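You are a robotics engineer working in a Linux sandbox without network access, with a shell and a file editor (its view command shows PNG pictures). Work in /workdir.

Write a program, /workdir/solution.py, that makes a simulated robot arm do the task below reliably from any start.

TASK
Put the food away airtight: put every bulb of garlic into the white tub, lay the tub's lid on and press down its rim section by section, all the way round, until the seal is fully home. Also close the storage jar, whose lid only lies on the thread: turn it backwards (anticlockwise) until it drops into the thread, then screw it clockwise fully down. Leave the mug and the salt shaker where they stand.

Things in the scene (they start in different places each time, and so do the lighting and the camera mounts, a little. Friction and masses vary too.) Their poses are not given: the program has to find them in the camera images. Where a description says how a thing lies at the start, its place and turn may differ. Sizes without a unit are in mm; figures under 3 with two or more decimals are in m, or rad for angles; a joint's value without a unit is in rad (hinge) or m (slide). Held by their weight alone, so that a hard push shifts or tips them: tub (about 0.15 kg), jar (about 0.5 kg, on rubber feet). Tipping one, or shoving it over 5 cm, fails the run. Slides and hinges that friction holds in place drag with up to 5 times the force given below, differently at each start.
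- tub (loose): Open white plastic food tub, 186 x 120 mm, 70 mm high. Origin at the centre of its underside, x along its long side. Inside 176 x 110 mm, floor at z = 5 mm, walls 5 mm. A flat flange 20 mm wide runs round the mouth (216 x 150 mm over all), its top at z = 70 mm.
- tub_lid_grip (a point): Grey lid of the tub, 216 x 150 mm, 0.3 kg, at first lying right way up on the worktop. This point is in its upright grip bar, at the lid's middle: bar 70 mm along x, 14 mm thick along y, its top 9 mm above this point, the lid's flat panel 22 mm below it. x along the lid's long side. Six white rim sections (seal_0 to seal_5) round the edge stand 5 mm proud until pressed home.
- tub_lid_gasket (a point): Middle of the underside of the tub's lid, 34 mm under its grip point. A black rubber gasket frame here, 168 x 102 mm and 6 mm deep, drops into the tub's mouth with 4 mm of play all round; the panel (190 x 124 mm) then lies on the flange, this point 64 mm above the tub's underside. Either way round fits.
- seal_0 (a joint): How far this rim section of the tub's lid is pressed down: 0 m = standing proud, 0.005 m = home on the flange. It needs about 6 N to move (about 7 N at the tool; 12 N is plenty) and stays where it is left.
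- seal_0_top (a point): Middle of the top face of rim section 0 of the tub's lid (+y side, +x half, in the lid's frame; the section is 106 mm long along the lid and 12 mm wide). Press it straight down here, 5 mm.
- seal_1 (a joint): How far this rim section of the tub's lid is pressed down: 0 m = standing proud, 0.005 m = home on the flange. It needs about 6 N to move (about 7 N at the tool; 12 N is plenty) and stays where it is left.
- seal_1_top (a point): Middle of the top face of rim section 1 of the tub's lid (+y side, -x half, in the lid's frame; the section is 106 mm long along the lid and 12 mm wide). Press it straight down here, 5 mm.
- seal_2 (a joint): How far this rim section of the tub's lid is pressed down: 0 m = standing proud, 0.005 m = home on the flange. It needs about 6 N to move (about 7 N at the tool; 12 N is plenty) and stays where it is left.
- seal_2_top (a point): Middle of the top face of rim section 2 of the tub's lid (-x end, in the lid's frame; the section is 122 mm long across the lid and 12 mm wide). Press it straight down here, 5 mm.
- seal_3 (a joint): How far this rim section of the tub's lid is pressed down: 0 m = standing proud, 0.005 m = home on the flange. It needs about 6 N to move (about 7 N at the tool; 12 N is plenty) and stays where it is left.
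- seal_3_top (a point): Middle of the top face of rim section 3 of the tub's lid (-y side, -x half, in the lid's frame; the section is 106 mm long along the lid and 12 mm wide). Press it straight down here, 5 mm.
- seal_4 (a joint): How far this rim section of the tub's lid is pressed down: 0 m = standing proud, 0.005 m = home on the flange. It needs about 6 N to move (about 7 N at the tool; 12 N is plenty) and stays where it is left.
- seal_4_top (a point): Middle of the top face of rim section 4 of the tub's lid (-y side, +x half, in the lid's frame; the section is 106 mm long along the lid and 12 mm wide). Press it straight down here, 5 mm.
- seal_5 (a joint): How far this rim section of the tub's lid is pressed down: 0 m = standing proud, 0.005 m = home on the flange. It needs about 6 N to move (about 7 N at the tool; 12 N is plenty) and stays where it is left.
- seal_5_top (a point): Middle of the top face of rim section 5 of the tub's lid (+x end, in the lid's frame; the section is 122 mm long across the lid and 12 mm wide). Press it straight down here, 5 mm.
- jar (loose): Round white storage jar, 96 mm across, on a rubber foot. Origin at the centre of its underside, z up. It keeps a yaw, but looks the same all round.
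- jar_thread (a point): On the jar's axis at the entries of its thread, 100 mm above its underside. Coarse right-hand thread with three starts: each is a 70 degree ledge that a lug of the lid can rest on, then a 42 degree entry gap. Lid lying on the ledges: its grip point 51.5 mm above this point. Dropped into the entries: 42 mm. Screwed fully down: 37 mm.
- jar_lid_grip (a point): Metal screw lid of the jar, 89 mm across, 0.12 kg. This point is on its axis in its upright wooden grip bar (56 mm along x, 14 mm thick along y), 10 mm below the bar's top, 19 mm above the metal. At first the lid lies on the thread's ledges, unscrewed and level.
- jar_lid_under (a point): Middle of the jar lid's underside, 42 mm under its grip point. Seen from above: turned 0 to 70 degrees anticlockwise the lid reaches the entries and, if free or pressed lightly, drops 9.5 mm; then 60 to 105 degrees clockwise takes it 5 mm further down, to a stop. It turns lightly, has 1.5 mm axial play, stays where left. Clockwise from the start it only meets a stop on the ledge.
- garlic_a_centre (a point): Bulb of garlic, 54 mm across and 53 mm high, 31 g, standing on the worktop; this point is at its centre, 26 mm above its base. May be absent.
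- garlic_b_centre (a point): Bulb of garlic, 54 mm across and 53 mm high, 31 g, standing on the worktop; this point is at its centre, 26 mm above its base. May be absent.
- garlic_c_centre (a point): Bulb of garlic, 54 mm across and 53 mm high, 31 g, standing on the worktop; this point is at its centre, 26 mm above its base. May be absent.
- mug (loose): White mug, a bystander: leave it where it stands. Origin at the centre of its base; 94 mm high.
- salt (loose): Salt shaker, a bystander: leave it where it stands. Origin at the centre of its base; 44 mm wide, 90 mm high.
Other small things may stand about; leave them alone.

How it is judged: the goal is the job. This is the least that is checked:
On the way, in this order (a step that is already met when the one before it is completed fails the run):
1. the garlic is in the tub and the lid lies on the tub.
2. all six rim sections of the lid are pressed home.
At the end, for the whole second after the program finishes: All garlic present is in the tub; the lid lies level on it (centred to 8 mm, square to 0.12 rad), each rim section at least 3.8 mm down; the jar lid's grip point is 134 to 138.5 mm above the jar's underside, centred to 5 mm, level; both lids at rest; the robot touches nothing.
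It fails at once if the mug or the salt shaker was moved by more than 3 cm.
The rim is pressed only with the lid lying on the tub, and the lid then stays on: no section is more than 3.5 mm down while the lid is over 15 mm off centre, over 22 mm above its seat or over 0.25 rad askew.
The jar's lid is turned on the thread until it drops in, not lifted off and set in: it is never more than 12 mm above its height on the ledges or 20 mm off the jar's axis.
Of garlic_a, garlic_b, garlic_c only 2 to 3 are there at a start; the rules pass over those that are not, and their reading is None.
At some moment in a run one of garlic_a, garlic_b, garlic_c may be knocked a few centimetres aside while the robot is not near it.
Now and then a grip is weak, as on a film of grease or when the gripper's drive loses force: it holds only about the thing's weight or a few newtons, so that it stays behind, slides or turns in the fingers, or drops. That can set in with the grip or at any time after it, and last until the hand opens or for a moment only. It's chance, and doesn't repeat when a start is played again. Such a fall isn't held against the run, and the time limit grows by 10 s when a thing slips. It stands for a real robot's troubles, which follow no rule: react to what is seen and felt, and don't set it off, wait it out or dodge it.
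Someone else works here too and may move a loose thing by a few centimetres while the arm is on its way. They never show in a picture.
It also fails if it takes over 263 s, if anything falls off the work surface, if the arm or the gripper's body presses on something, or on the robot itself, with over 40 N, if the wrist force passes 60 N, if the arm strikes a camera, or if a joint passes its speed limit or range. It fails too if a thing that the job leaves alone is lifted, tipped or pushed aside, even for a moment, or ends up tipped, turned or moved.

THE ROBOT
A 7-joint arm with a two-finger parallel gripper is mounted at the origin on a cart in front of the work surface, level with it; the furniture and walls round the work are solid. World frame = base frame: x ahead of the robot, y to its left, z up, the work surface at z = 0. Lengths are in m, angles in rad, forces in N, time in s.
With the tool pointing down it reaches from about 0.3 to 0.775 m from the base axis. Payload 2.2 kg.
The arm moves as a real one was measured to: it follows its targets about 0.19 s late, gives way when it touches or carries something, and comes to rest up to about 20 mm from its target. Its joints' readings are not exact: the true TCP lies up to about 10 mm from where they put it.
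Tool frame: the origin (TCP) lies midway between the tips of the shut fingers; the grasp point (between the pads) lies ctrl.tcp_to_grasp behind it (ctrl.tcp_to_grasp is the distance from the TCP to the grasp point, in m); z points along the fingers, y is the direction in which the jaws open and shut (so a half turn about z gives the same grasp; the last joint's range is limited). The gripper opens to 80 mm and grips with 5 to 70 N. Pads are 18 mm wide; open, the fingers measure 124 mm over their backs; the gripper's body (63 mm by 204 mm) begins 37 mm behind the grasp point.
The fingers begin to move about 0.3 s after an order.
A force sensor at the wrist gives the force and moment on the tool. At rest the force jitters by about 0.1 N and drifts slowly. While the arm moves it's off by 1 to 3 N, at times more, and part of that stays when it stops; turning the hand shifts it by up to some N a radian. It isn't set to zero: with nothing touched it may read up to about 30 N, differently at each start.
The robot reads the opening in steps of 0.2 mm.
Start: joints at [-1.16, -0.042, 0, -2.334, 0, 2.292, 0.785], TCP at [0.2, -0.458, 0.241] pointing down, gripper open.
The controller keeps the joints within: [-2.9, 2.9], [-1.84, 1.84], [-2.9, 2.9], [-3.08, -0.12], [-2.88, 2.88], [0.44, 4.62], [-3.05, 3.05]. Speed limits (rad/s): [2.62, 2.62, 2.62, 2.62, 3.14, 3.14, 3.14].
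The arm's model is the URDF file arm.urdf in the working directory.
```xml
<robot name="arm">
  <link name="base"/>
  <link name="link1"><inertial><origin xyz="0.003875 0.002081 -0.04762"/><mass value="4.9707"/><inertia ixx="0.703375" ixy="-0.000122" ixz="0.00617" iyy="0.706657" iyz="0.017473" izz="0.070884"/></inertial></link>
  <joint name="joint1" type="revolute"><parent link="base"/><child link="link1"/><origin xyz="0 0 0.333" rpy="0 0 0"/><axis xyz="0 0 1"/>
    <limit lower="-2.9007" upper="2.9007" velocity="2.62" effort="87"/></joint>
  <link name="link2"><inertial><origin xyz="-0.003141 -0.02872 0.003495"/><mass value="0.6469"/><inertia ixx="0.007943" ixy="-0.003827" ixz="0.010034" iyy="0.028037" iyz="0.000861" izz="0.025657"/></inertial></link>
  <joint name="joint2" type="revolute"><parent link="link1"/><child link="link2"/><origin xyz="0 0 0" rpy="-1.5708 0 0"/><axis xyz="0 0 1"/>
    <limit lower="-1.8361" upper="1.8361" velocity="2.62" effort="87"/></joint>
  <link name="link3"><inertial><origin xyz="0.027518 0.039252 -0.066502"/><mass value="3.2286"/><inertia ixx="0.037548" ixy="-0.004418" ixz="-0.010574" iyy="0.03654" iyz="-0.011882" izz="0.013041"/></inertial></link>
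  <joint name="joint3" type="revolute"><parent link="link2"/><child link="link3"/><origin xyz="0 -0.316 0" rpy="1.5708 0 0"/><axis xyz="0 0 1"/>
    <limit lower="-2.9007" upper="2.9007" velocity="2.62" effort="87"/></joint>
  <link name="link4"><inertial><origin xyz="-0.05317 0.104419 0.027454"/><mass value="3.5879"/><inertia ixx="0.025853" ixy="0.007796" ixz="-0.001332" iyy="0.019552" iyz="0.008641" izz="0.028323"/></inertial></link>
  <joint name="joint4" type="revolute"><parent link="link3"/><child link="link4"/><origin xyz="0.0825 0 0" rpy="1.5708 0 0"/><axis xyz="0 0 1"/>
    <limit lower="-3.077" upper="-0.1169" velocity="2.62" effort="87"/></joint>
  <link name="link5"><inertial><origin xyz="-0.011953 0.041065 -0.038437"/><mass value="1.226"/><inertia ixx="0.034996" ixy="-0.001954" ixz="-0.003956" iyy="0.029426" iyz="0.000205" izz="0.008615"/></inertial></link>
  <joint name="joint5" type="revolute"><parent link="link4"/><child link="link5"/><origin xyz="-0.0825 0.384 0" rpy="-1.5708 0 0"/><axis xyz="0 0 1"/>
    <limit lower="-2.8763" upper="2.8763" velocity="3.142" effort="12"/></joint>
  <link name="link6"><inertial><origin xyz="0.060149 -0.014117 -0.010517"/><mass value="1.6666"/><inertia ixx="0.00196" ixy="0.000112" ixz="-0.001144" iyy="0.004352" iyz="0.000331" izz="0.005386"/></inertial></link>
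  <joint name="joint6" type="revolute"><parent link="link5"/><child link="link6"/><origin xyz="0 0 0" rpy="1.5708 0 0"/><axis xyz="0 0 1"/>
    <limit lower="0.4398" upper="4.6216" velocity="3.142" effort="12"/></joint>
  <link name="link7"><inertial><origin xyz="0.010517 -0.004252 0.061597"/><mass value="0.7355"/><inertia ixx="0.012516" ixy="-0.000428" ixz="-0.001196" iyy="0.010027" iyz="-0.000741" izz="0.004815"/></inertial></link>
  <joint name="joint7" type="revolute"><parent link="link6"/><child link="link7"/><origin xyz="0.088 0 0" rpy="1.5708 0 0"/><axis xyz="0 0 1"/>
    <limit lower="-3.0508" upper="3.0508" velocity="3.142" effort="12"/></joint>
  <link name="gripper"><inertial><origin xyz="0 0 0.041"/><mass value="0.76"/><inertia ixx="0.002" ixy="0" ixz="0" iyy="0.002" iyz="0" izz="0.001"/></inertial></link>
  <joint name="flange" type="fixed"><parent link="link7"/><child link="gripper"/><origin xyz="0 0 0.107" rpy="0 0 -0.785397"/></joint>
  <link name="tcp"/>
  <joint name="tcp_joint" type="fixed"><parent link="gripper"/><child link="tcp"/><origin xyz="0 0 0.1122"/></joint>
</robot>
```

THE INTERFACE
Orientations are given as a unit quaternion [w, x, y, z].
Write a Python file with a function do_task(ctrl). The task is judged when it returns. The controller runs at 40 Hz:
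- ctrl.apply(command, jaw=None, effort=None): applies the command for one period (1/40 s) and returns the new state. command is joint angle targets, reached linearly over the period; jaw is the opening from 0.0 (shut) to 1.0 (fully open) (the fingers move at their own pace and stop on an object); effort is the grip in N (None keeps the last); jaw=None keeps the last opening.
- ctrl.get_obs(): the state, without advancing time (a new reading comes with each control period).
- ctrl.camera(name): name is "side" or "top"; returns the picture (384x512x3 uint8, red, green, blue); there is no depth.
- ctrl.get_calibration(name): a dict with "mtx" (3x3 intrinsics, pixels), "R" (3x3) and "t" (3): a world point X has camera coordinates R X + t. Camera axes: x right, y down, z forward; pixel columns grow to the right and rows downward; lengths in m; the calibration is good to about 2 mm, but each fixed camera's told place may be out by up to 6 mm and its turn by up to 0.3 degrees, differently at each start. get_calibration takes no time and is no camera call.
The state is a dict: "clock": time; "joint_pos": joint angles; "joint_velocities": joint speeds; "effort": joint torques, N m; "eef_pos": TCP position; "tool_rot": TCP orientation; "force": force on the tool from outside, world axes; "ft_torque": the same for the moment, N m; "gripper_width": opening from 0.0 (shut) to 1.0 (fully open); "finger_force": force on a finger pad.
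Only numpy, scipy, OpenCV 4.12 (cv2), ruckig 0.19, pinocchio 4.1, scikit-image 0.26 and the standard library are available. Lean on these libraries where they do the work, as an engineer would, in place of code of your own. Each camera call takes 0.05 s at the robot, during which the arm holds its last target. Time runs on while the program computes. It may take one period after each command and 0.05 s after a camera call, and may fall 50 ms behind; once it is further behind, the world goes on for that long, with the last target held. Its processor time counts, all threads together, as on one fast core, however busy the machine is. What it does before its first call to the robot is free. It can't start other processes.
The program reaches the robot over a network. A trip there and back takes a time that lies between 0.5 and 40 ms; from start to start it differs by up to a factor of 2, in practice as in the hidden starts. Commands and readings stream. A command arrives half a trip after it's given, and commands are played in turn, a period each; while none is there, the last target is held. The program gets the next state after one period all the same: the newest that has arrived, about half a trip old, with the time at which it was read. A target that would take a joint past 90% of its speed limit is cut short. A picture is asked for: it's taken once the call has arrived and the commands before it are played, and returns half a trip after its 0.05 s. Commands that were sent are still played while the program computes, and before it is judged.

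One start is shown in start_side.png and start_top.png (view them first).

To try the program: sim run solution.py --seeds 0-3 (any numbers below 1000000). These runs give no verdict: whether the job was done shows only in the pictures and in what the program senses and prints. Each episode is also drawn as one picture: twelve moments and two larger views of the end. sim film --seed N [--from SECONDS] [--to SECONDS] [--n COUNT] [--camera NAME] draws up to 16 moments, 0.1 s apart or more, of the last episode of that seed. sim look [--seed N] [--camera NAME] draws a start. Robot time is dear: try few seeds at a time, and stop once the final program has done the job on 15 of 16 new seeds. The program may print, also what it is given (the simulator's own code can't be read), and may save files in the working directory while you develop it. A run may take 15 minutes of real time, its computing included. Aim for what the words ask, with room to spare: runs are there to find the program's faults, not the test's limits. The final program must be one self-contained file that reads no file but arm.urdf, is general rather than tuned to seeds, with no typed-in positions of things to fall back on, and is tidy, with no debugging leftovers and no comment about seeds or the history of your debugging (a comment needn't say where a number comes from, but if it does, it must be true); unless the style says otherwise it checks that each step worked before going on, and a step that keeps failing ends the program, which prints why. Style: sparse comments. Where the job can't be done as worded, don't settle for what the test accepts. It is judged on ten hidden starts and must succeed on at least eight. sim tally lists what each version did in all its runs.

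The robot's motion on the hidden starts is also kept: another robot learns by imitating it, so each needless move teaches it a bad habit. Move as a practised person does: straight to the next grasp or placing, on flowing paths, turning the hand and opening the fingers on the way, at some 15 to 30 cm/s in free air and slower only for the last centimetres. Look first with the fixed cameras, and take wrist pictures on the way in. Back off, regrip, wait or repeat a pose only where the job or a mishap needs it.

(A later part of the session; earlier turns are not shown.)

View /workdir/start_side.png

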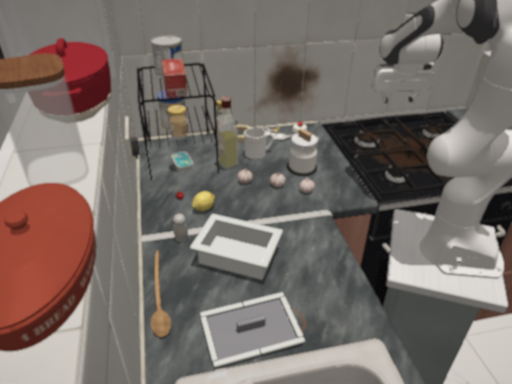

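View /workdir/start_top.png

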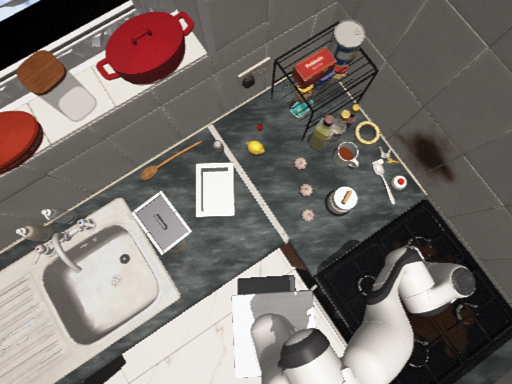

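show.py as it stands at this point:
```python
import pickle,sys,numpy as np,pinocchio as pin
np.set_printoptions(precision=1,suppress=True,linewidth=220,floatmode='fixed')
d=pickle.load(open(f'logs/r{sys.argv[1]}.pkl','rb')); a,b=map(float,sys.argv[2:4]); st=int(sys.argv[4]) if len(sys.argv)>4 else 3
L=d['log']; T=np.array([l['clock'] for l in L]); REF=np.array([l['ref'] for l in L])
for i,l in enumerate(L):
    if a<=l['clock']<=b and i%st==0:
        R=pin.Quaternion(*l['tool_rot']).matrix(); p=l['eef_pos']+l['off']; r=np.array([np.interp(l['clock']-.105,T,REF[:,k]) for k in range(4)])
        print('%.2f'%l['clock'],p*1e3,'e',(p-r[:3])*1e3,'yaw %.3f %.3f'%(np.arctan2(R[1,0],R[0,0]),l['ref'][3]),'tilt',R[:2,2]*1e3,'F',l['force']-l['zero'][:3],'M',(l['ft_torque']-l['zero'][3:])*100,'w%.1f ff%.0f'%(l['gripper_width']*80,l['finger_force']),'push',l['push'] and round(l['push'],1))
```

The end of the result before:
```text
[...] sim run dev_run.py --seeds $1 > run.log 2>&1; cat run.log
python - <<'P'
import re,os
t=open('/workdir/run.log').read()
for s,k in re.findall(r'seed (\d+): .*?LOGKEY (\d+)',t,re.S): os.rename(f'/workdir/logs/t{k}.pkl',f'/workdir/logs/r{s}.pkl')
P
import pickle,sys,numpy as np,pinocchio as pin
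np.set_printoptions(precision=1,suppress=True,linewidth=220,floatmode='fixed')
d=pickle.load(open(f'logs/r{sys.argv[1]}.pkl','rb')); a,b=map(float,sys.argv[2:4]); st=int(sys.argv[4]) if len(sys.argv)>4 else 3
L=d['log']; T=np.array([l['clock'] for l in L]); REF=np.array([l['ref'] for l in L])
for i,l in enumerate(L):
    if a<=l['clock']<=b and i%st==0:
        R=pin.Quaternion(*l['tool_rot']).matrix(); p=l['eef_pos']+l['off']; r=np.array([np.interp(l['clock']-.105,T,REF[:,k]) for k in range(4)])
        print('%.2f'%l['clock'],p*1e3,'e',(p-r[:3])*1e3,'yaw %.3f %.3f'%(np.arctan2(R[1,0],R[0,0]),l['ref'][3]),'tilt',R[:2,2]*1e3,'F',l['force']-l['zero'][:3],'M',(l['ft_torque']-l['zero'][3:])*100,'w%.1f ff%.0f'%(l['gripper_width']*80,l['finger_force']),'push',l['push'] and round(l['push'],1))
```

```bash
cd /workdir && python show.py 5 20 40 4 | cut -c1-220; cat fake.py; sed -n 1,60p tune.py
```

```bash
cd /workdir && cat run.log | grep -v "hand \|  track"; sim tally
```

```text
20.03 [650.8 107.8  97.6] e [1.7 1.4 1.0] yaw -0.090 -0.082 tilt [3.1 0.3] F [ 0.8 -1.0  1.4] M [ 2.4  2.8 -1.7] w56.5 ff0 push None
20.13 [650.6  97.7 110.9] e [1.0 2.2 1.8] yaw -0.085 -0.075 tilt [3.2 0.3] F [ 0.3 -0.5  1.2] M [ 5.3  3.2 -2.0] w58.7 ff0 push None
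20.32 [651.1  55.3 114.5] e [-0.2 -0.3 -0.5] yaw -0.068 -0.058 tilt [-1.2 -0.5] F [ 0.5  0.0 -0.2] M [-0.2  4.5 -0.6] w75.5 ff0 push None
20.42 [651.5  25.0 112.8] e [-0.7 -5.1 -2.2] yaw -0.061 -0.050 tilt [-3.8 -0.6] F [ 0.5 -1.4 -1.8] M [-15.9   3.9  -2.1] w79.4 ff0 push None
20.52 [652.3  -1.3 113.1] e [-0.8 -3.5 -1.9] yaw -0.054 -0.041 tilt [-3.2 -0.5] F [ 0.8 -0.2 -0.1] M [-13.8   3.9  -0.6] w79.9 ff0 push None
20.62 [653.8 -26.0 114.9] e [-0.3 -0.3 -0.1] yaw -0.045 -0.033 tilt [ 0.5 -0.5] F [ 0.4 -0.3 -0.6] M [-9.5  4.0  0.6] w79.9 ff0 push None
20.72 [655.0 -51.8 116.6] e [0.0 1.7 1.6] yaw -0.035 -0.025 tilt [ 2.3 -0.7] F [-0.1 -2.9 -0.9] M [-9.9  3.8  0.6] w79.9 ff0 push None
20.82 [655.8 -77.4 116.9] e [-0.1  1.2  2.2] yaw -0.027 -0.017 tilt [ 2.3 -0.8] F [-0.7 -3.3 -1.6] M [-20.1   3.2   1.2] w79.9 ff0 push None
21.07 [ 656.8 -112.0   96.0] e [-1.4 -3.1 -1.7] yaw -0.006 -0.000 tilt [-2.8 -0.1] F [ 0.1 -3.2  0.9] M [-26.5   6.8   2.4] w79.9 ff0 push None
21.18 [ 657.6 -111.6   85.1] e [-1.0 -1.5 -3.1] yaw 0.001 -0.000 tilt [-3.4  0.8] F [1.1 1.0 1.6] M [10.8 -2.4  0.7] w79.9 ff0 push None
21.27 [ 658.3 -109.4   76.0] e [-0.3  0.8 -1.8] yaw 0.003 -0.000 tilt [-2.5  0.7] F [0.5 1.8 2.1] M [10.3 -0.4  1.2] w79.9 ff0 push None
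21.38 [ 658.6 -108.4   64.2] e [-0.0  1.7  0.4] yaw 0.003 -0.000 tilt [-1.1  0.5] F [1.4 3.1 2.1] M [13.0 -1.2  1.6] w79.9 ff0 push None
21.48 [ 658.4 -108.6   49.0] e [-0.2  1.5  1.2] yaw 0.002 -0.000 tilt [-1.1  0.4] F [0.5 1.1 0.4] M [ 8.6 -0.8  1.2] w79.9 ff0 push None
21.57 [ 658.2 -109.0   33.2] e [-0.4  1.2  0.7] yaw 0.002 -0.000 tilt [-1.4  0.5] F [-0.7  2.6  1.0] M [9.3 0.9 0.5] w79.9 ff0 push None
21.68 [ 658.0 -109.2   21.1] e [-0.6  0.9 -0.5] yaw 0.001 -0.000 tilt [-1.8  0.6] F [-0.4  1.5 -0.6] M [9.0 0.5 0.1] w79.9 ff0 push None
21.77 [ 658.3 -109.3   16.8] e [-0.3  0.9 -0.8] yaw 0.001 -0.000 tilt [-1.4  0.5] F [-0.1  1.3 -0.1] M [ 8.9 -0.5  0.4] w79.9 ff0 push None
21.88 [ 658.8 -109.4   17.1] e [ 0.2  0.8 -0.1] yaw 0.001 -0.000 tilt [-0.3  0.3] F [0.1 1.6 0.4] M [ 8.3 -2.2  0.2] w77.9 ff0 push None
21.98 [ 658.9 -109.4   17.1] e [ 0.2  0.8 -0.1] yaw 0.001 -0.000 tilt [-0.2  0.3] F [-0.1  1.5  0.3] M [ 8.5 -0.6  0.1] w69.3 ff0 push None
22.07 [ 658.9 -109.4   17.1] e [ 0.2  0.8 -0.1] yaw 0.001 -0.000 tilt [-0.2  0.3] F [0.2 1.4 0.2] M [ 6.8 -1.7  0.6] w59.5 ff0 push None
22.18 [ 658.8 -109.4   17.1] e [ 0.2  0.8 -0.1] yaw 0.001 -0.000 tilt [-0.2  0.3] F [-0.0  1.5  0.4] M [ 8.8 -1.6  0.5] w50.7 ff25 push None
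22.27 [ 658.8 -109.4   17.1] e [ 0.2  0.8 -0.1] yaw 0.001 -0.000 tilt [-0.2  0.3] F [-0.1  1.6  0.3] M [12.1 -1.1  0.5] w50.5 ff25 push None
22.38 [ 658.9 -109.4   17.1] e [ 0.2  0.8 -0.2] yaw 0.001 -0.000 tilt [-0.2  0.3] F [-0.0  1.7  0.2] M [10.9 -1.6  0.9] w50.5 ff25 push None
22.48 [ 659.3 -109.4   18.6] e [ 0.7  0.7 -1.1] yaw 0.001 -0.000 tilt [1.1 0.1] F [-0.5  1.6 -1.2] M [ 9.5 -0.0  0.3] w50.5 ff25 push None
22.57 [ 659.9 -109.5   26.5] e [ 1.2  0.6 -2.1] yaw 0.001 -0.000 tilt [ 2.0 -0.0] F [ 0.2  0.8 -1.6] M [ 9.4 -0.4 -0.6] w50.5 ff25 push None
22.68 [ 660.4 -109.6   43.3] e [ 1.8  0.5 -2.0] yaw 0.001 -0.000 tilt [ 2.5 -0.1] F [-0.6  1.8 -1.6] M [10.4 -1.2  0.1] w50.5 ff25 push None
22.77 [ 660.8 -109.7   66.1] e [ 2.2  0.4 -0.4] yaw 0.001 -0.000 tilt [ 3.2 -0.3] F [ 0.1  1.4 -0.7] M [10.0 -1.4  0.2] w50.5 ff25 push None
22.88 [ 660.7 -109.7   89.7] e [2.1 0.4 1.2] yaw 0.001 -0.001 tilt [ 3.7 -0.3] F [-0.9  1.3 -0.7] M [ 9.6 -2.3  0.9] w50.5 ff25 push None
22.98 [ 659.4 -108.4  110.4] e [ 1.5 -0.7  1.8] yaw -0.000 -0.005 tilt [ 3.5 -0.3] F [ 0.1  0.9 -0.3] M [-1.1 -4.1  0.5] w50.5 ff25 push None
23.07 [ 656.2 -100.8  124.1] e [ 0.7 -1.7  1.4] yaw -0.005 -0.011 tilt [ 2.7 -0.2] F [1.1 0.3 0.2] M [-5.7 -2.7  1.5] w50.5 ff25 push None
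23.18 [650.6 -84.3 128.9] e [-0.2 -1.4  0.0] yaw -0.012 -0.020 tilt [-0.7  0.3] F [-0.9  1.1  0.5] M [-4.6 -3.3  0.7] w50.5 ff25 push None
23.27 [643.6 -59.6 128.4] e [-0.6 -0.1 -1.6] yaw -0.021 -0.031 tilt [-3.4  0.5] F [-2.3  1.1 -1.5] M [ 4.6 -2.0  1.3] w50.5 ff25 push None
23.38 [636.1 -31.4 127.7] e [-0.5  1.6 -2.3] yaw -0.030 -0.042 tilt [-4.2  0.4] F [-0.1  0.9 -0.4] M [11.7 -0.7  0.7] w50.5 ff25 push None
23.48 [628.7  -3.9 128.2] e [-0.1  2.2 -1.8] yaw -0.040 -0.052 tilt [-3.3  0.2] F [-0.7  2.4  0.5] M [12.2 -2.0  0.5] w50.5 ff25 push None
23.57 [621.1  22.5 129.3] e [ 0.0  1.6 -0.7] yaw -0.051 -0.063 tilt [-2.3  0.1] F [-1.7  0.4 -0.3] M [11.3 -2.0 -0.7] w50.5 ff25 push None
23.68 [613.3  48.5 130.0] e [-0.1  0.7  0.0] yaw -0.062 -0.073 tilt [-1.9  0.0] F [-1.8  1.5 -1.7] M [ 9.6 -1.5 -0.4] w50.5 ff25 push None
23.77 [605.6  74.1 130.2] e [-0.4  0.3  0.2] yaw -0.073 -0.081 tilt [-1.7 -0.0] F [-1.7  3.0 -1.2] M [16.7  1.1 -2.1] w50.5 ff25 push None
23.88 [599.3  95.6 128.9] e [-0.7  0.9  0.3] yaw -0.081 -0.086 tilt [-1.4 -0.0] F [-0.3  4.0  0.3] M [22.6  1.4 -1.2] w50.5 ff25 push None
24.13 [592.9 117.3 111.6] e [-1.4  2.5 -1.1] yaw -0.090 -0.089 tilt [-2.2 -0.3] F [ 0.7 -1.2 -0.3] M [ 0.0 -3.6  0.8] w50.5 ff25 push None
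24.23 [593.4 115.6 105.5] e [-0.8  0.3 -0.3] yaw -0.092 -0.089 tilt [-2.0 -0.7] F [ 0.4 -0.6  0.5] M [-10.3  -3.7   0.3] w50.5 ff25 push None
24.33 [593.8 114.3  97.6] e [-0.3 -1.0  1.2] yaw -0.093 -0.089 tilt [-0.8 -0.5] F [ 0.2 -0.9  2.1] M [-9.8 -3.7  0.2] w50.5 ff25 push None
24.43 [593.6 114.2  83.9] e [-0.5 -1.1  1.7] yaw -0.093 -0.089 tilt [-0.5 -0.4] F [ 1.3 -0.1  1.1] M [-7.8 -3.7 -0.7] w50.5 ff25 push None
24.53 [593.1 114.1  67.0] e [-1.0 -1.2  0.7] yaw -0.093 -0.089 tilt [-1.6 -0.7] F [ 0.4 -1.4 -0.3] M [-8.9 -2.6  0.3] w50.5 ff25 push None
24.63 [592.9 114.1  51.9] e [-1.2 -1.2 -0.5] yaw -0.093 -0.089 tilt [-2.4 -0.8] F [ 1.4 -0.9 -1.4] M [-9.1 -2.2 -0.1] w50.5 ff25 push None
24.73 [593.3 114.1  43.8] e [-0.8 -1.1 -1.0] yaw -0.093 -0.089 tilt [-2.3 -0.8] F [ 0.9 -1.1 -1.1] M [-8.7 -2.9  0.2] w50.5 ff25 push None
24.83 [594.0 114.3  43.1] e [-0.1 -1.0 -0.1] yaw -0.093 -0.089 tilt [-1.0 -0.6] F [ 0.6 -1.3  0.8] M [-9.1 -2.1  0.2] w50.5 ff25 push None
24.93 [594.8 114.4  43.7] e [ 0.7 -0.8  0.5] yaw -0.093 -0.089 tilt [ 0.6 -0.3] F [ 0.8 -1.0  1.0] M [-7.4 -5.8 -0.2] w55.2 ff0 push None
25.03 [594.8 114.4  43.7] e [ 0.7 -0.8  0.5] yaw -0.093 -0.089 tilt [ 0.6 -0.3] F [ 0.9 -1.0  0.9] M [-7.6 -3.5 -0.1] w56.3 ff0 push None
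25.13 [594.9 114.5  44.1] e [ 0.8 -0.8  0.2] yaw -0.093 -0.089 tilt [ 1.1 -0.2] F [ 0.7 -1.3  0.6] M [-8.5 -2.9 -0.7] w56.5 ff0 push None
25.23 [595.2 114.5  48.5] e [ 1.1 -0.7 -0.7] yaw -0.092 -0.089 tilt [2.0 0.0] F [ 0.9 -1.3 -0.6] M [-8.6 -2.7 -0.9] w56.5 ff0 push None
25.33 [595.5 114.6  61.0] e [ 1.3 -0.7 -0.8] yaw -0.092 -0.087 tilt [2.3 0.1] F [ 1.4 -0.9  0.8] M [-8.1 -3.9  0.2] w56.5 ff0 push None
25.43 [595.6 115.0  79.6] e [ 1.6 -0.5  0.4] yaw -0.090 -0.062 tilt [3.2 0.3] F [ 1.5 -1.4  0.7] M [-11.9  -6.4  -1.4] w56.5 ff0 push None
25.53 [593.3 118.2  98.5] e [ 1.7 -0.2  1.9] yaw -0.064 0.009 tilt [4.0 0.5] F [ 1.3 -1.8  1.3] M [-17.0 -10.6  -1.2] w56.5 ff0 push None
25.63 [585.9 127.3 111.7] e [1.0 0.3 2.5] yaw 0.009 0.130 tilt [3.8 0.6] F [ 2.5 -1.9  1.4] M [-18.6 -10.8   1.4] w54.5 ff0 push None
25.73 [572.7 142.8 116.0] e [-0.4  1.0  1.7] yaw 0.131 0.293 tilt [0.8 0.1] F [ 1.7 -1.3  2.3] M [-17.7  -9.2   5.6] w47.0 ff0 push None
25.83 [555.7 163.3 115.0] e [-1.5  1.6 -0.0] yaw 0.295 0.472 tilt [-2.0 -0.4] F [ 0.3 -2.0 -0.3] M [-9.3 -4.1 10.9] w45.2 ff0 push None
26.02 [524.1 203.7 114.1] e [-1.6  2.1 -0.9] yaw 0.628 0.787 tilt [-2.1 -0.5] F [ 1.9 -2.0  1.3] M [-12.8  -7.6  19.1] w45.0 ff0 push None
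26.12 [507.8 223.9 114.8] e [-1.9  2.2 -0.2] yaw 0.782 0.967 tilt [-1.2 -0.2] F [ 0.8 -1.5  2.4] M [-10.7  -4.8  15.5] w45.0 ff0 push None
26.22 [492.6 242.5 115.7] e [ 0.1 -0.9  0.7] yaw 0.956 1.147 tilt [-0.6  0.0] F [ 0.5 -1.4  2.1] M [-13.4  -9.3  23.3] w45.0 ff0 push None
26.32 [475.8 264.0 116.1] e [ 0.6 -1.2  1.1] yaw 1.143 1.327 tilt [-0.2  0.2] F [ 1.5 -1.5  1.1] M [-12.8  -9.5  25.4] w45.0 ff0 push None
26.42 [457.6 287.2 116.0] e [-0.3  0.2  1.0] yaw 1.327 1.490 tilt [-0.1  0.3] F [ 2.5 -2.8 -0.5] M [-8.4 -7.4 25.9] w45.0 ff0 push None
26.52 [440.2 309.2 115.4] e [-1.6  1.9  0.7] yaw 1.491 1.610 tilt [-0.1  0.2] F [ 1.1 -0.9  0.3] M [ 0.2  1.2 25.7] w45.0 ff0 push None
26.77 [419.5 335.6  96.5] e [-0.8  1.4  0.3] yaw 1.714 1.707 tilt [-0.8 -0.2] F [ 0.6 -1.1  1.1] M [ 4.2 -0.3 23.6] w45.0 ff0 push None
26.88 [419.6 335.1  85.1] e [ 0.1 -0.2 -1.6] yaw 1.720 1.707 tilt [-1.8 -1.4] F [ 0.4 -0.9  1.0] M [-7.8 -7.0 -2.5] w45.0 ff0 push None
26.98 [420.1 334.1  75.1] e [ 0.6 -1.3 -0.5] yaw 1.710 1.707 tilt [-1.5 -1.3] F [ 0.5 -1.7  1.4] M [-12.1  -9.3  -5.0] w45.0 ff0 push None
27.07 [420.0 334.1  62.3] e [ 0.5 -1.3  1.2] yaw 1.706 1.707 tilt [-0.4 -0.4] F [ 1.3 -2.2  1.4] M [-9.3 -8.9 -6.1] w45.0 ff0 push None
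27.18 [419.5 334.5  46.9] e [ 0.1 -0.9  1.7] yaw 1.707 1.707 tilt [-0.3 -0.4] F [ 0.5 -1.1  1.8] M [-8.3 -7.2 -5.5] w45.0 ff0 push None
27.27 [419.1 334.9  32.3] e [-0.4 -0.5  1.3] yaw 1.708 1.707 tilt [-0.6 -0.7] F [ 0.1 -0.3 -0.1] M [-7.6 -5.4 -5.5] w45.0 ff0 push None
27.38 [419.1 335.1  23.4] e [-0.3 -0.3  0.4] yaw 1.708 1.707 tilt [-0.9 -0.9] F [ 0.0 -1.0 -1.0] M [-9.8 -6.0 -4.9] w45.0 ff0 push None
27.48 [419.5 335.4  21.7] e [ 0.0 -0.0  0.7] yaw 1.708 1.707 tilt [-0.2 -0.3] F [ 0.3 -1.0  0.3] M [-7.2 -6.3 -5.7] w45.0 ff0 push None
27.57 [419.7 335.5  21.9] e [0.3 0.2 0.9] yaw 1.708 1.707 tilt [0.3 0.1] F [-0.1 -1.4  0.5] M [-9.1 -3.1 -5.5] w40.9 ff0 push None
27.68 [419.7 335.5  21.9] e [0.3 0.2 0.9] yaw 1.708 1.707 tilt [0.3 0.1] F [ 0.2 -1.3  0.9] M [-7.9 -6.7 -5.3] w31.8 ff0 push None
27.77 [419.8 335.6  21.9] e [0.4 0.2 0.9] yaw 1.708 1.707 tilt [0.8 0.5] F [ 1.2 -1.2 -0.2] M [ -5.2 -35.0  -3.3] w21.9 ff1 push None
27.88 [419.9 335.7  21.9] e [0.4 0.3 0.9] yaw 1.708 1.707 tilt [0.9 0.6] F [-0.4 -1.9  2.5] M [-22.8 -18.3   0.3] w13.6 ff60 push None
27.98 [419.9 335.7  22.0] e [0.4 0.3 1.0] yaw 1.708 1.707 tilt [1.0 0.7] F [-0.7 -0.7  2.6] M [  3.4 -12.5  -2.1] w13.6 ff60 push None
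28.07 [420.0 335.8  22.1] e [0.5 0.4 1.0] yaw 1.708 1.707 tilt [1.3 0.9] F [-0.2 -0.9  0.3] M [  1.1 -21.5  -0.6] w13.6 ff60 push None
28.18 [420.2 335.9  23.8] e [0.7 0.5 0.3] yaw 1.708 1.707 tilt [2.0 1.4] F [-0.1 -0.8 -3.5] M [-6.6 -8.5 -6.7] w13.6 ff60 push None
28.27 [420.1 335.8  31.3] e [ 0.6  0.4 -1.1] yaw 1.708 1.707 tilt [1.4 1.0] F [-0.1 -0.4 -4.5] M [-8.3 -8.6 -5.7] w13.6 ff60 push None
28.38 [420.2 335.9  47.6] e [ 0.7  0.5 -1.5] yaw 1.708 1.707 tilt [1.3 0.9] F [ 0.5 -2.6 -4.1] M [-8.1 -7.5 -5.6] w13.6 ff60 push None
28.48 [420.5 336.2  70.1] e [ 1.1  0.8 -0.2] yaw 1.708 1.707 tilt [2.4 1.8] F [-0.6 -0.3 -3.7] M [-6.3 -8.5 -6.0] w13.6 ff60 push None
28.57 [420.7 336.3  93.7] e [1.2 0.9 1.4] yaw 1.708 1.707 tilt [3.5 2.7] F [-0.7 -0.2 -2.6] M [-6.1 -8.1 -6.2] w13.6 ff60 push None
28.68 [420.4 336.1 115.0] e [0.9 0.7 2.5] yaw 1.708 1.714 tilt [4.0 3.1] F [-1.0 -2.1 -1.9] M [-7.5 -7.8 -5.4] w13.6 ff60 push None
28.77 [420.4 335.4 129.4] e [0.0 1.1 2.8] yaw 1.713 1.750 tilt [4.1 3.2] F [-3.0 -0.8 -0.3] M [ 0.5 -1.5 -8.4] w13.6 ff60 push None
28.88 [423.5 330.6 134.7] e [-1.3  1.9  1.9] yaw 1.747 1.823 tilt [3.2 2.4] F [-0.9  0.4 -1.3] M [  7.5   5.3 -10.7] w13.6 ff60 push None
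28.98 [431.9 318.8 134.0] e [-2.0  1.7  0.1] yaw 1.822 1.933 tilt [1.3 0.9] F [-0.3 -0.9 -3.2] M [  8.1   4.6 -11.5] w13.6 ff60 push None
29.07 [446.0 300.0 133.0] e [-2.0  0.7 -1.0] yaw 1.933 2.065 tilt [-0.2 -0.2] F [-1.0 -1.1 -5.9] M [  1.2  -1.2 -12.4] w13.6 ff60 push None
29.18 [463.9 277.4 133.4] e [-1.1 -0.6 -0.6] yaw 2.063 2.199 tilt [-0.3 -0.3] F [-2.8 -3.3 -2.9] M [ -9.7 -10.1 -14.1] w13.6 ff60 push None
29.27 [482.1 254.6 134.3] e [-0.2 -1.4  0.4] yaw 2.196 2.333 tilt [0.3 0.1] F [ 1.0 -0.4 -3.6] M [-10.3 -11.8 -18.7] w13.6 ff60 push None
29.38 [499.5 232.9 135.0] e [-0.2 -1.2  1.1] yaw 2.330 2.467 tilt [0.6 0.2] F [ 0.1 -2.0 -2.7] M [ -9.2 -12.1 -22.6] w13.6 ff60 push None
29.48 [516.4 211.6 135.0] e [-0.8 -0.6  1.1] yaw 2.464 2.602 tilt [0.4 0.1] F [-0.1 -0.6 -1.8] M [ -9.5 -10.8 -26.1] w13.6 ff60 push None
29.57 [533.3 190.1 134.6] e [-1.2 -0.1  0.7] yaw 2.599 2.736 tilt [-0.2 -0.2] F [ 2.3 -1.6 -2.3] M [ -7.9 -10.8 -30.7] w13.6 ff60 push None
29.68 [550.6 168.2 134.1] e [-1.3 -0.0  0.2] yaw 2.734 2.863 tilt [-0.8 -0.3] F [ 0.5  0.1 -3.5] M [ -7.1  -9.8 -35.6] w13.6 ff60 push None
29.77 [567.6 146.7 133.8] e [-0.9 -0.6 -0.1] yaw 2.861 2.963 tilt [-1.1 -0.4] F [-0.2 -0.6 -3.7] M [-17.2 -17.4 -36.5] w13.6 ff60 push None
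29.88 [581.3 129.2 131.7] e [-0.3 -1.5  0.1] yaw 2.960 3.025 tilt [-0.8 -0.3] F [ 0.5 -1.8 -1.9] M [-23.9 -23.2 -40.1] w13.6 ff60 push None
29.98 [589.4 118.4 126.2] e [-0.5 -1.9 -0.3] yaw 3.021 3.050 tilt [-2.4 -0.6] F [ 2.6 -1.4 -2.7] M [-25.0 -22.1 -42.1] w13.6 ff60 push None
30.07 [592.2 114.5 120.4] e [-1.2 -1.4 -0.9] yaw 3.046 3.053 tilt [-4.9 -1.1] F [ 1.1 -1.1 -2.1] M [-19.2 -18.8 -42.9] w13.6 ff60 push None
30.33 [590.7 115.5 106.9] e [-3.2  0.2 -1.3] yaw 3.050 3.053 tilt [-4.8 -1.0] F [ 1.0 -0.1 -1.8] M [ -5.4 -13.8 -45.0] w13.6 ff60 push None
30.43 [590.5 115.7 102.8] e [-3.4  0.4 -2.4] yaw 3.051 3.054 tilt [-5.3 -1.1] F [-0.5  0.4 -1.5] M [ 5.0  5.8 -1.3] w13.6 ff60 push None
30.53 [592.7 115.4 103.0] e [-2.3  0.7 -1.9] yaw 3.053 3.056 tilt [-3.4 -0.8] F [-0.7  0.9 -0.2] M [10.0 11.3 -1.5] w13.6 ff60 push None
30.63 [597.4 113.5 103.3] e [-0.6  0.5 -0.0] yaw 3.055 3.056 tilt [-0.6 -0.2] F [0.2 1.0 0.7] M [ 4.5 -5.3 -1.7] w13.6 ff60 push None
30.73 [599.3 111.9 101.0] e [ 0.1 -0.3  0.7] yaw 3.055 3.056 tilt [-1.3 -0.3] F [0.7 0.8 0.0] M [ 1.9 -0.0 -1.3] w13.6 ff60 push None
30.83 [598.8 111.7  97.8] e [-0.5 -0.6  0.5] yaw 3.055 3.056 tilt [-3.7 -0.8] F [ 0.0  0.6 -0.0] M [ 7.7  5.3 -0.9] w13.6 ff60 push None
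30.93 [598.6 111.6  94.2] e [-0.7 -0.6 -0.0] yaw 3.055 3.056 tilt [-4.4 -0.9] F [-0.8  0.0 -0.5] M [ 4.8  5.2 -2.0] w13.6 ff60 push None
31.03 [598.5 111.6  90.7] e [-0.8 -0.6 -0.5] yaw 3.055 3.056 tilt [-4.1 -0.9] F [-0.0 -0.0 -0.2] M [ 3.8  2.7 -0.9] w13.6 ff60 push None
31.13 [599.3 111.8  89.0] e [ 0.0 -0.5  0.7] yaw 3.055 3.056 tilt [-0.3 -0.2] F [-1.5  0.2  3.5] M [-23.2  -6.1  -8.7] w13.6 ff60 push None
31.23 [599.9 111.9  89.1] e [ 0.7 -0.4  3.8] yaw 3.055 3.056 tilt [2.7 0.4] F [-1.1 -0.1  2.7] M [-16.6  -0.4  -7.6] w13.6 ff60 push None
31.33 [600.2 111.9  88.2] e [ 0.9 -0.3  6.0] yaw 3.055 3.056 tilt [4.1 0.7] F [-1.4  0.6  5.3] M [-23.4  -1.8  -9.1] w13.6 ff60 push None
31.43 [600.8 112.1  87.6] e [ 1.5 -0.2  8.4] yaw 3.055 3.056 tilt [6.9 1.2] F [-2.6  1.0  8.2] M [-42.5  13.5 -13.8] w13.6 ff60 push 5.0
31.53 [600.6 112.0  88.1] e [ 1.4 -0.3  0.3] yaw 3.055 3.056 tilt [6.1 1.0] F [ 0.8 -0.8  4.8] M [-49.5 -53.0  -3.8] w13.6 ff60 push 5.0
31.63 [600.6 112.0  88.1] e [ 1.4 -0.3  0.0] yaw 3.055 3.056 tilt [5.9 1.0] F [ 0.6 -0.4  4.3] M [-48.8 -55.8  -3.0] w13.6 ff60 push None
31.73 [600.6 112.0  88.1] e [ 1.4 -0.3  0.0] yaw 3.055 3.056 tilt [6.0 1.0] F [ 0.5 -0.4  4.6] M [-47.0 -51.0  -3.5] w13.6 ff60 push None
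31.83 [600.7 112.0  88.2] e [ 1.4 -0.3  0.2] yaw 3.055 3.056 tilt [6.2 1.0] F [ 0.4 -0.6  4.0] M [-45.6 -46.4  -4.8] w13.6 ff60 push None
31.93 [600.5 111.9  88.1] e [ 1.3 -0.3  0.1] yaw 3.055 3.056 tilt [5.5 0.9] F [0.5 0.7 2.9] M [ 6.9 -1.0 -4.0] w14.3 ff0 push None
32.03 [598.9 111.7  87.5] e [-0.4 -0.6 -0.6] yaw 3.055 3.056 tilt [-2.0 -0.5] F [-0.5  0.2  2.7] M [ 5.5  7.2 -1.7] w21.9 ff0 push None
32.13 [598.5 111.6  87.3] e [-0.8 -0.7 -0.8] yaw 3.055 3.056 tilt [-3.9 -0.9] F [-0.3  0.2  2.7] M [ 7.6  4.8 -2.1] w31.4 ff0 push None
32.23 [598.7 111.6  88.9] e [-0.5 -0.6 -1.6] yaw 3.055 3.056 tilt [-2.9 -0.7] F [0.3 1.1 1.4] M [ 7.7  5.4 -1.2] w34.6 ff0 push None
32.33 [599.0 111.7  96.2] e [-0.3 -0.6 -2.2] yaw 3.055 3.056 tilt [-2.7 -0.7] F [0.9 1.5 2.1] M [ 6.5  5.9 -2.2] w34.9 ff0 push None
32.43 [599.4 111.7 107.5] e [-0.1 -0.3 -1.4] yaw 3.055 3.056 tilt [-1.7 -0.5] F [0.2 1.6 2.7] M [ 7.2  7.6 -3.6] w34.9 ff0 push None
32.53 [601.2 109.8 117.1] e [-0.2  0.9 -0.0] yaw 3.057 3.056 tilt [-0.6 -0.2] F [-0.9  1.4  4.3] M [16.4 12.7 -1.8] w34.9 ff0 push None
32.63 [606.9 101.2 120.8] e [-0.3  1.6  0.9] yaw 3.058 3.056 tilt [ 0.0 -0.1] F [-0.7  0.9  3.2] M [18.4 12.8 -2.9] w32.9 ff0 push None
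32.73 [615.9  85.7 120.6] e [-0.5  0.7  0.6] yaw 3.057 3.056 tilt [-0.5 -0.2] F [-0.1  1.1  0.8] M [ 9.0  8.7 -2.1] w24.2 ff0 push None
32.83 [626.3  67.6 120.1] e [-0.5 -0.9  0.1] yaw 3.056 3.056 tilt [-1.0 -0.3] F [ 1.5 -0.0  1.6] M [ 1.2  3.7 -2.1] w14.5 ff0 push None
33.02 [640.4  44.5 115.8] e [ 0.9 -3.8  1.0] yaw 3.056 3.056 tilt [-1.3 -0.2] F [-0.3 -0.7  1.1] M [-11.2  -6.3   0.3] w0.7 ff0 push None
33.12 [642.7  41.4 107.4] e [ 0.6 -2.9  1.9] yaw 3.056 3.056 tilt [-3.2 -0.4] F [ 0.1 -1.2  2.0] M [-11.6  -7.9  -0.2] w0.4 ff0 push None
33.22 [642.0  43.4  92.2] e [-0.3 -0.5  1.2] yaw 3.059 3.056 tilt [-4.2 -0.4] F [-0.6  0.0  1.1] M [ 0.2 -1.5  0.6] w0.4 ff0 push None
33.32 [641.6  44.7  78.3] e [-0.7  0.7  1.0] yaw 3.060 3.056 tilt [-3.0 -0.5] F [-6.1 -1.1 19.7] M [-27.7 126.3  -1.2] w0.4 ff12 push 4.5
33.42 [642.7  44.5  78.8] e [0.4 0.5 0.4] yaw 3.060 3.056 tilt [ 0.4 -0.5] F [-2.1 -0.2  2.5] M [11.9 22.4 -0.1] w0.4 ff1 push 4.5
33.52 [642.3  44.4  78.5] e [0.0 0.5 0.0] yaw 3.060 3.056 tilt [-0.8 -0.6] F [-0.0 -0.3  3.9] M [ -3.2 -15.0   1.9] w0.4 ff1 push 5.0
33.62 [642.3  44.4  78.5] e [ 0.0  0.5 -0.0] yaw 3.060 3.056 tilt [-0.8 -0.6] F [ 0.1 -0.2  4.1] M [ -3.9 -18.5   0.4] w0.4 ff2 push 6.8
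33.72 [642.2  44.4  78.4] e [-0.0  0.5 -0.1] yaw 3.060 3.056 tilt [-1.0 -0.6] F [ 0.1 -0.3  7.0] M [ -5.7 -14.7   0.6] w0.4 ff3 push 8.6
33.82 [642.2  44.4  78.3] e [-0.1  0.5 -0.2] yaw 3.060 3.056 tilt [-1.1 -0.6] F [-0.3 -0.5  9.4] M [-10.4  -6.6   0.4] w0.4 ff4 push 10.3
33.92 [642.2  44.4  78.2] e [-0.1  0.4 -0.1] yaw 3.060 3.056 tilt [-1.3 -0.6] F [-0.6 -0.3 11.4] M [-8.8 -1.4  0.7] w0.4 ff5 push 12.1
34.02 [642.1  44.4  78.1] e [-0.1  0.4 -0.1] yaw 3.060 3.056 tilt [-1.4 -0.6] F [-1.0 -0.2 13.8] M [-10.6   8.7   0.0] w0.4 ff6 push 13.9
34.12 [642.1  44.4  78.0] e [-0.2  0.4 -0.1] yaw 3.060 3.056 tilt [-1.6 -0.6] F [-1.0 -0.2 15.7] M [-10.9   5.6   0.3] w0.4 ff7 push 15.7
34.22 [642.0  44.3  78.0] e [-0.3  0.4 -0.1] yaw 3.060 3.056 tilt [-1.7 -0.6] F [-0.4 -0.3 17.3] M [-11.5  -1.3   0.7] w0.4 ff8 push 17.5
34.32 [642.0  44.3  77.9] e [-0.3  0.4 -0.1] yaw 3.060 3.056 tilt [-1.9 -0.6] F [-1.1 -0.4 19.7] M [-12.9  11.4   0.3] w0.4 ff9 push 19.3
34.42 [641.9  44.3  77.8] e [-0.3  0.3 -0.1] yaw 3.059 3.056 tilt [-2.0 -0.6] F [-1.2 -0.3 21.5] M [-13.4  14.1   0.3] w0.4 ff10 push 21.1
34.52 [641.9  44.2  77.7] e [-0.4  0.3 -0.1] yaw 3.059 3.056 tilt [-2.2 -0.7] F [-0.5 -0.4 22.5] M [-14.7  -2.7   0.7] w0.4 ff11 push 22.9
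34.62 [641.8  44.1  77.6] e [-0.5  0.2 -0.1] yaw 3.059 3.056 tilt [-2.4 -0.7] F [-1.1 -0.5 25.6] M [-18.5  16.5   1.3] w0.4 ff12 push 24.7
34.72 [641.8  44.0  77.5] e [-0.5  0.0 -0.1] yaw 3.059 3.056 tilt [-2.6 -0.7] F [-1.6 -0.4 27.5] M [-20.1  24.5   1.2] w0.4 ff13 push 26.5
34.82 [641.7  43.9  77.4] e [-0.6 -0.1 -0.1] yaw 3.059 3.056 tilt [-2.7 -0.7] F [-0.5 -0.6 28.2] M [-21.9   3.2   1.2] w0.4 ff14 push 28.3
34.92 [641.6  43.8  77.3] e [-0.6 -0.1 -0.1] yaw 3.059 3.056 tilt [-2.9 -0.7] F [-1.1 -0.9 30.9] M [-29.9  16.2   1.5] w0.4 ff15 push 30.1
35.02 [641.6  43.6  77.2] e [-0.6 -0.3 -0.1] yaw 3.058 3.056 tilt [-3.1 -0.7] F [-2.0 -0.8 33.1] M [-33.6  38.0   0.9] w0.4 ff16 push 31.9
35.12 [641.5  43.4  77.1] e [-0.7 -0.5 -0.1] yaw 3.058 3.056 tilt [-3.3 -0.7] F [-1.0 -0.9 33.6] M [-35.4  14.6   1.2] w0.4 ff16 push 33.7
35.22 [641.5  43.4  77.0] e [-0.8 -0.6 -0.1] yaw 3.058 3.056 tilt [-3.5 -0.7] F [-1.3 -1.6 36.5] M [-43.2  25.7   1.7] w0.4 ff18 push 35.5
35.32 [641.5  43.3  76.9] e [-0.8 -0.6 -0.1] yaw 3.058 3.056 tilt [-3.6 -0.8] F [-2.2 -1.6 38.9] M [-51.3  41.5   1.4] w0.4 ff19 push 37.3
35.42 [641.4  43.2  76.9] e [-0.9 -0.7 -0.1] yaw 3.058 3.056 tilt [-3.7 -0.8] F [-1.5 -1.8 39.5] M [-52.0  28.0   1.7] w0.4 ff19 push 39.2
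35.52 [641.4  43.0  76.8] e [-0.9 -0.9 -0.1] yaw 3.057 3.056 tilt [-3.9 -0.8] F [-2.0 -2.1 41.9] M [-59.4  41.8   2.2] w0.4 ff21 push None
35.62 [642.2  42.9  78.0] e [-0.1 -1.1  1.1] yaw 3.057 3.056 tilt [-1.3 -0.8] F [-3.1  1.5 11.5] M [35.6 46.1 -0.8] w0.4 ff5 push None
35.72 [642.9  44.1  80.3] e [0.6 0.2 1.0] yaw 3.059 3.056 tilt [1.7 0.4] F [-0.9  0.1  0.4] M [ 3.2 -2.2 -0.3] w0.4 ff0 push None
35.82 [643.1  44.1  86.7] e [ 0.8  0.2 -1.2] yaw 3.059 3.056 tilt [1.6 0.4] F [-0.4 -0.6 -0.2] M [0.8 0.1 0.0] w0.4 ff0 push None
35.92 [643.2  44.1  98.0] e [ 0.9  0.2 -2.3] yaw 3.059 3.056 tilt [1.1 0.3] F [-0.5  0.4  0.8] M [ 0.1 -0.2  0.4] w0.4 ff0 push None
36.10 [643.2  44.1 118.6] e [1.0 0.2 1.5] yaw 3.059 3.056 tilt [1.3 0.3] F [0.3 0.3 0.9] M [ 0.1 -1.2  0.7] w0.4 ff0 push None
36.20 [642.8  44.1 121.0] e [0.5 0.2 2.7] yaw 3.059 3.056 tilt [1.5 0.3] F [-0.1 -0.3  2.4] M [-1.0  7.3  1.1] w0.4 ff0 push None
36.30 [641.6  44.0 112.9] e [-0.6  0.1  1.4] yaw 3.059 3.056 tilt [-0.6  0.2] F [0.0 0.1 1.9] M [-2.2 -0.3  1.4] w0.4 ff0 push None
36.40 [641.0  44.0 100.1] e [-1.3  0.0 -1.3] yaw 3.059 3.056 tilt [-2.8  0.1] F [ 1.1 -0.4  0.6] M [-2.0 -0.5  0.6] w0.4 ff0 push None
36.50 [640.7  44.0  89.2] e [-1.6  0.0 -3.3] yaw 3.058 3.056 tilt [-3.8 -0.0] F [-0.2 -0.3 -0.3] M [-2.1 -1.2  0.4] w0.4 ff0 push None
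36.60 [641.1  44.0  85.2] e [-1.2  0.0 -3.2] yaw 3.058 3.056 tilt [-3.4  0.0] F [-0.2 -0.4  0.5] M [-1.1 -1.1  1.1] w0.4 ff0 push None
36.70 [641.6  44.0  85.1] e [-0.6  0.1 -1.1] yaw 3.058 3.056 tilt [-2.0  0.1] F [-0.1 -0.0  0.9] M [-0.4 -1.9  0.7] w0.4 ff0 push None
36.80 [641.9  44.0  84.8] e [-0.4  0.1  0.9] yaw 3.058 3.056 tilt [-0.8  0.2] F [-0.3 -0.5  1.2] M [-0.4 -0.5  0.4] w0.4 ff0 push None
36.90 [642.0  44.1  83.1] e [-0.3  0.1  1.4] yaw 3.058 3.056 tilt [-0.2  0.3] F [-0.5 -0.2  1.1] M [-0.5 -0.2  0.4] w0.4 ff0 push None
37.00 [641.8  44.0  80.1] e [-0.5  0.1  0.5] yaw 3.058 3.056 tilt [-0.5  0.2] F [-0.1  0.0  1.1] M [-0.8 -1.1  1.0] w0.4 ff0 push None
37.10 [642.2  44.1  78.7] e [-0.1  0.1  1.4] yaw 3.058 3.056 tilt [0.6 0.3] F [-0.5  0.0  1.8] M [-3.6 10.2  2.5] w0.4 ff0 push 12.6
37.20 [642.1  44.0  78.1] e [-0.2  0.1 -0.4] yaw 3.058 3.056 tilt [-0.1  0.3] F [-3.4 -0.2 16.9] M [-12.9  70.4  -2.7] w0.4 ff8 push 12.6
37.30 [642.1  44.0  78.1] e [-0.2  0.1 -0.4] yaw 3.058 3.056 tilt [-0.2  0.3] F [-3.5 -0.7 16.8] M [-26.0  73.2  -1.3] w0.4 ff8 push 12.6
37.40 [642.0  44.0  78.0] e [-0.3  0.1 -0.0] yaw 3.058 3.056 tilt [-0.7  0.2] F [-0.8 -0.2 16.0] M [-11.3  15.2   0.1] w0.4 ff8 push 14.4
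37.50 [642.0  44.0  78.0] e [-0.3  0.1 -0.0] yaw 3.058 3.056 tilt [-0.7  0.2] F [-0.6 -0.3 15.9] M [-16.4  16.5   0.2] w0.4 ff8 push 16.2
37.60 [641.9  44.0  78.0] e [-0.3  0.1 -0.1] yaw 3.058 3.056 tilt [-0.8  0.2] F [-1.2 -0.5 17.8] M [-17.7  25.7  -0.4] w0.4 ff8 push 18.0
37.70 [641.9  44.0  77.9] e [-0.4  0.1 -0.2] yaw 3.058 3.056 tilt [-1.0  0.2] F [-1.9 -0.7 20.7] M [-27.0  42.0   0.0] w0.4 ff10 push 19.8
37.80 [641.9  44.0  77.8] e [-0.4  0.1 -0.1] yaw 3.058 3.056 tilt [-1.0  0.2] F [-2.1 -0.9 22.1] M [-28.9  49.4  -0.2] w0.4 ff11 push 21.6
37.90 [641.9  44.0  77.7] e [-0.4  0.0 -0.1] yaw 3.058 3.056 tilt [-1.1  0.2] F [-2.7 -0.8 23.8] M [-31.7  61.1  -0.5] w0.4 ff12 push 23.4
38.00 [641.8  43.9  77.6] e [-0.4 -0.0 -0.1] yaw 3.058 3.056 tilt [-1.3  0.1] F [-3.5 -0.9 26.6] M [-33.7  78.0  -0.7] w0.4 ff13 push 25.2
38.10 [641.8  43.8  77.6] e [-0.5 -0.1 -0.1] yaw 3.058 3.056 tilt [-1.4  0.0] F [-2.8 -0.9 27.6] M [-34.1  65.3  -0.6] w0.4 ff13 push 27.0
38.20 [641.7  43.8  77.5] e [-0.6 -0.2 -0.1] yaw 3.058 3.056 tilt [-1.6 -0.0] F [-2.7 -0.9 29.1] M [-37.6  60.5  -0.8] w0.4 ff14 push 28.8
38.30 [641.7  43.6  77.3] e [-0.6 -0.4 -0.2] yaw 3.057 3.056 tilt [-1.8 -0.2] F [-3.5 -1.5 32.3] M [-43.0  84.9  -1.1] w0.4 ff16 push 30.6
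38.40 [641.6  43.4  77.2] e [-0.7 -0.6 -0.1] yaw 3.057 3.056 tilt [-2.0 -0.4] F [-3.6 -1.5 33.3] M [-44.2  81.9  -0.3] w0.4 ff16 push 32.4
38.50 [641.6  43.3  77.2] e [-0.7 -0.6 -0.1] yaw 3.057 3.056 tilt [-2.1 -0.5] F [-3.0 -1.6 34.4] M [-48.3  70.6  -0.7] w0.4 ff17 push 34.2
38.60 [641.5  43.2  77.1] e [-0.8 -0.7 -0.1] yaw 3.057 3.056 tilt [-2.3 -0.6] F [-3.7 -2.2 37.7] M [-57.1  92.3   0.3] w0.4 ff18 push 36.0
38.70 [641.5  42.9  76.9] e [-0.8 -1.0 -0.1] yaw 3.057 3.056 tilt [-2.5 -0.8] F [-4.1 -2.3 39.1] M [-61.0  98.7  -0.0] w0.4 ff19 push 37.8
38.80 [641.4  42.7  76.9] e [-0.9 -1.3 -0.1] yaw 3.056 3.056 tilt [-2.7 -1.0] F [-3.3 -2.3 40.0] M [-62.7  78.8  -0.0] w0.4 ff19 push 39.6
38.90 [641.4  42.6  76.7] e [-0.9 -1.3 -0.2] yaw 3.056 3.056 tilt [-2.9 -1.1] F [-4.2 -2.6 43.0] M [-72.8 100.7  -0.1] w0.4 ff21 push None
39.00 [642.5  43.2  78.6] e [ 0.2 -0.8  1.5] yaw 3.057 3.056 tilt [ 0.6 -0.5] F [-0.9  1.4  4.5] M [32.4 11.7 -1.4] w0.4 ff2 push None
39.10 [643.2  44.2  81.4] e [0.9 0.2 0.5] yaw 3.058 3.056 tilt [3.3 0.6] F [-0.1 -0.6 -0.1] M [ 0.9 -0.5  0.4] w0.4 ff0 push None
39.20 [643.5  44.2  89.2] e [ 1.3  0.3 -1.6] yaw 3.058 3.056 tilt [3.2 0.5] F [-0.5 -0.1  0.5] M [ 1.0  0.4 -0.2] w0.4 ff0 push None
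39.38 [643.8  44.2 111.3] e [ 1.5  0.3 -1.6] yaw 3.058 3.056 tilt [2.9 0.5] F [0.4 0.3 0.2] M [0.6 0.8 0.8] w0.4 ff0 push None
39.48 [643.7  44.2 120.2] e [1.4 0.3 1.7] yaw 3.058 3.056 tilt [3.1 0.5] F [-0.3  0.0  2.0] M [1.4 1.1 0.8] w0.4 ff0 push None
39.58 [643.0  44.2 119.8] e [0.7 0.2 2.7] yaw 3.058 3.056 tilt [2.3 0.4] F [0.7 0.7 2.1] M [ 0.5  0.0 -0.1] w0.4 ff0 push None
39.68 [641.9  44.1 110.0] e [-0.4  0.1  0.8] yaw 3.058 3.056 tilt [0.2 0.3] F [0.1 1.8 1.5] M [-1.4  0.5  1.0] w0.4 ff0 push None
39.78 [641.3  44.1  97.0] e [-0.9  0.1 -1.9] yaw 3.058 3.056 tilt [-1.7  0.2] F [-0.5  0.6 -0.2] M [-1.4 -1.5  0.9] w0.4 ff0 push None
39.88 [641.1  44.0  87.5] e [-1.1  0.1 -3.6] yaw 3.058 3.056 tilt [-2.6  0.1] F [-0.1  1.1 -1.4] M [-0.8 -0.1  0.0] w0.4 ff0 push None
39.98 [641.6  44.1  84.9] e [-0.6  0.1 -2.8] yaw 3.058 3.056 tilt [-2.0  0.2] F [0.1 0.4 0.2] M [-0.5 -1.7 -0.2] w0.4 ff0 push None
import numpy as np, pinocchio as pin
class Fake:
    tcp_to_grasp=.0088
    def __init__(s,fs=1.,bias=1.,delay=.088,floor=-1):
        s.M=pin.buildModelFromUrdf('arm.urdf'); s.D=s.M.createData(); s.F=s.M.getFrameId('tcp'); s.G=s.M.getFrameId('gripper')
        s.q=np.array([-1.16,-0.042,0,-2.334,0,2.292,0.785]); s.v=np.zeros(7); s.t=0; s.f=s.q.copy(); s.cm=[(0,s.q.copy())]
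        s.fr=np.array([.9,1.12,.56,1.0,.7,.73,.53])*fs; s.b=np.array([-.35,-1.2,.21,.43,0,-.12,0])*bias; s.delay=delay; s.lam=np.zeros(7); s.floor=floor; s.fz=0;s.tau=np.zeros(7)
    def run(s,T):
        dt=.0025
        ts=[c[0] for c in s.cm[-12:]]; cs=np.array([c[1] for c in s.cm[-12:]])
        for _ in range(round(T/dt)):
            c=np.array([np.interp(s.t-s.delay,ts,cs[:,j]) for j in range(7)])
            s.f+=(c-s.f)*dt/.008
            J=pin.computeFrameJacobian(s.M,s.D,s.q,s.G,pin.LOCAL_WORLD_ALIGNED).copy()
            K=np.diag([40,30,50,25,35,25,10])+J.T@np.diag([400]*3+[15]*3)@J; Dm=np.diag([4.4,6.4,5,5.2,3,2.1,1])+J.T@np.diag([37]*3+[2]*3)@J
            s.tau=K@(s.f-s.q)-Dm@s.v
            Jt=pin.computeFrameJacobian(s.M,s.D,s.q,s.F,pin.LOCAL_WORLD_ALIGNED).copy(); z=pin.updateFramePlacement(s.M,s.D,s.F).translation[2]
            s.fz=max(0,(s.floor-z)*2e4-150*(Jt[2]@s.v)) if z<s.floor else 0
            H=pin.crba(s.M,s.D,s.q); H=np.triu(H)+np.triu(H,1).T+np.diag([.06,.11,.1,.07,.05,.05,.033]); W=np.linalg.inv(H)*dt
            cor=pin.nonLinearEffects(s.M,s.D,s.q,s.v).copy()-pin.computeGeneralizedGravity(s.M,s.D,s.q)
            v=s.v+W@(s.tau-s.b-cor+Jt[2]*s.fz+s.lam)
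            for it in range(6):
                for j in range(7):
                    n=min(max(s.lam[j]-v[j]/W[j,j],-s.fr[j]),s.fr[j]); v+=W[:,j]*(n-s.lam[j]); s.lam[j]=n
            s.v=v; s.q=s.q+v*dt; s.t+=dt
    def get_obs(s):
        pin.framesForwardKinematics(s.M,s.D,s.q); T=s.D.oMf[s.F]; qq=pin.Quaternion(T.rotation).coeffs()
        return dict(clock=s.t,joint_pos=s.q.copy(),joint_velocities=s.v+np.random.randn(7)*.0015,eef_pos=T.translation.copy(),tool_rot=qq[[3,0,1,2]],force=np.array([0,0,s.fz]),ft_torque=np.zeros(3),gripper_width=1.,finger_force=0.,effort=s.tau+pin.computeGeneralizedGravity(s.M,s.D,s.q))
    def apply(s,c,jaw=None,effort=None):
        s.cm.append((s.t+.025,np.array(c))); s.run(.025); return s.get_obs()
    def camera(s,n):
        s.cm.append((s.t+.075,s.cm[-1][1])); s.run(.075)
from fake import Fake
exec(open('p_head.py').read());exec(open('p_arm.py').read())
np.set_printoptions(precision=2,suppress=True,linewidth=200)
def trial(**kw):
    c=Fake(**kw); a=Arm(c); E=[];fin=[];H=deque(maxlen=5);ov=[]
    for g,z in (((.45,-.27,0),.2),((.45,-.27,0),.14),((.55,-.1,1),.12),((.55,-.1,1),.03),((.55,-.1,1),.12),((.5,.15,0),.13),((.503,.148,0),.13),((.503,.148,0),.07),((.6,.148,0),.085),((.6,.148,0),.075)):
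        a.aim_plane(g[:2],g[2]); z0=a.height.pos[0]; a.aim_height(z,.18); n=0;o=0
        while n<16:
            a.step(); H.append(np.r_[a.plane.pos[:2],a.height.pos]); e=(a.position-H[0])*1e3; E.append(e); o=max(o,(a.position[2]-z)*np.sign(z-z0)*1e3)
            if a.plane.time_left==0 and a.height.time_left==0:
                n+=1
                if n in(5,16): fin.append(np.linalg.norm(e))
        ov.append(o)
    E=np.linalg.norm(E,axis=1); fin=np.array(fin).reshape(-1,2)
    return np.r_[np.sqrt(np.mean(E**2)),E.max(),fin.mean(0),fin.max(0),np.mean(ov)]
if __name__=='__main__':
  from multiprocessing import Pool
  b=dict(PAR)
  def f(d):
    PAR.update(b);PAR.update(d); return '%-22s'%d+' '.join(str(trial(**k)) for k in ({},dict(fs=.85,bias=.85,delay=.1),dict(fs=1.15,bias=1.15,delay=.078)))
  for r in Pool(4).map(f,[{},dict(a=.5),dict(a=1.5),dict(a=2),dict(m=1.2),dict(m=.8),dict(ki=.5),dict(kp=.2),dict(kp=.6),dict(fc=1),dict(lam=3),dict(lam=9)]): print(r)
```

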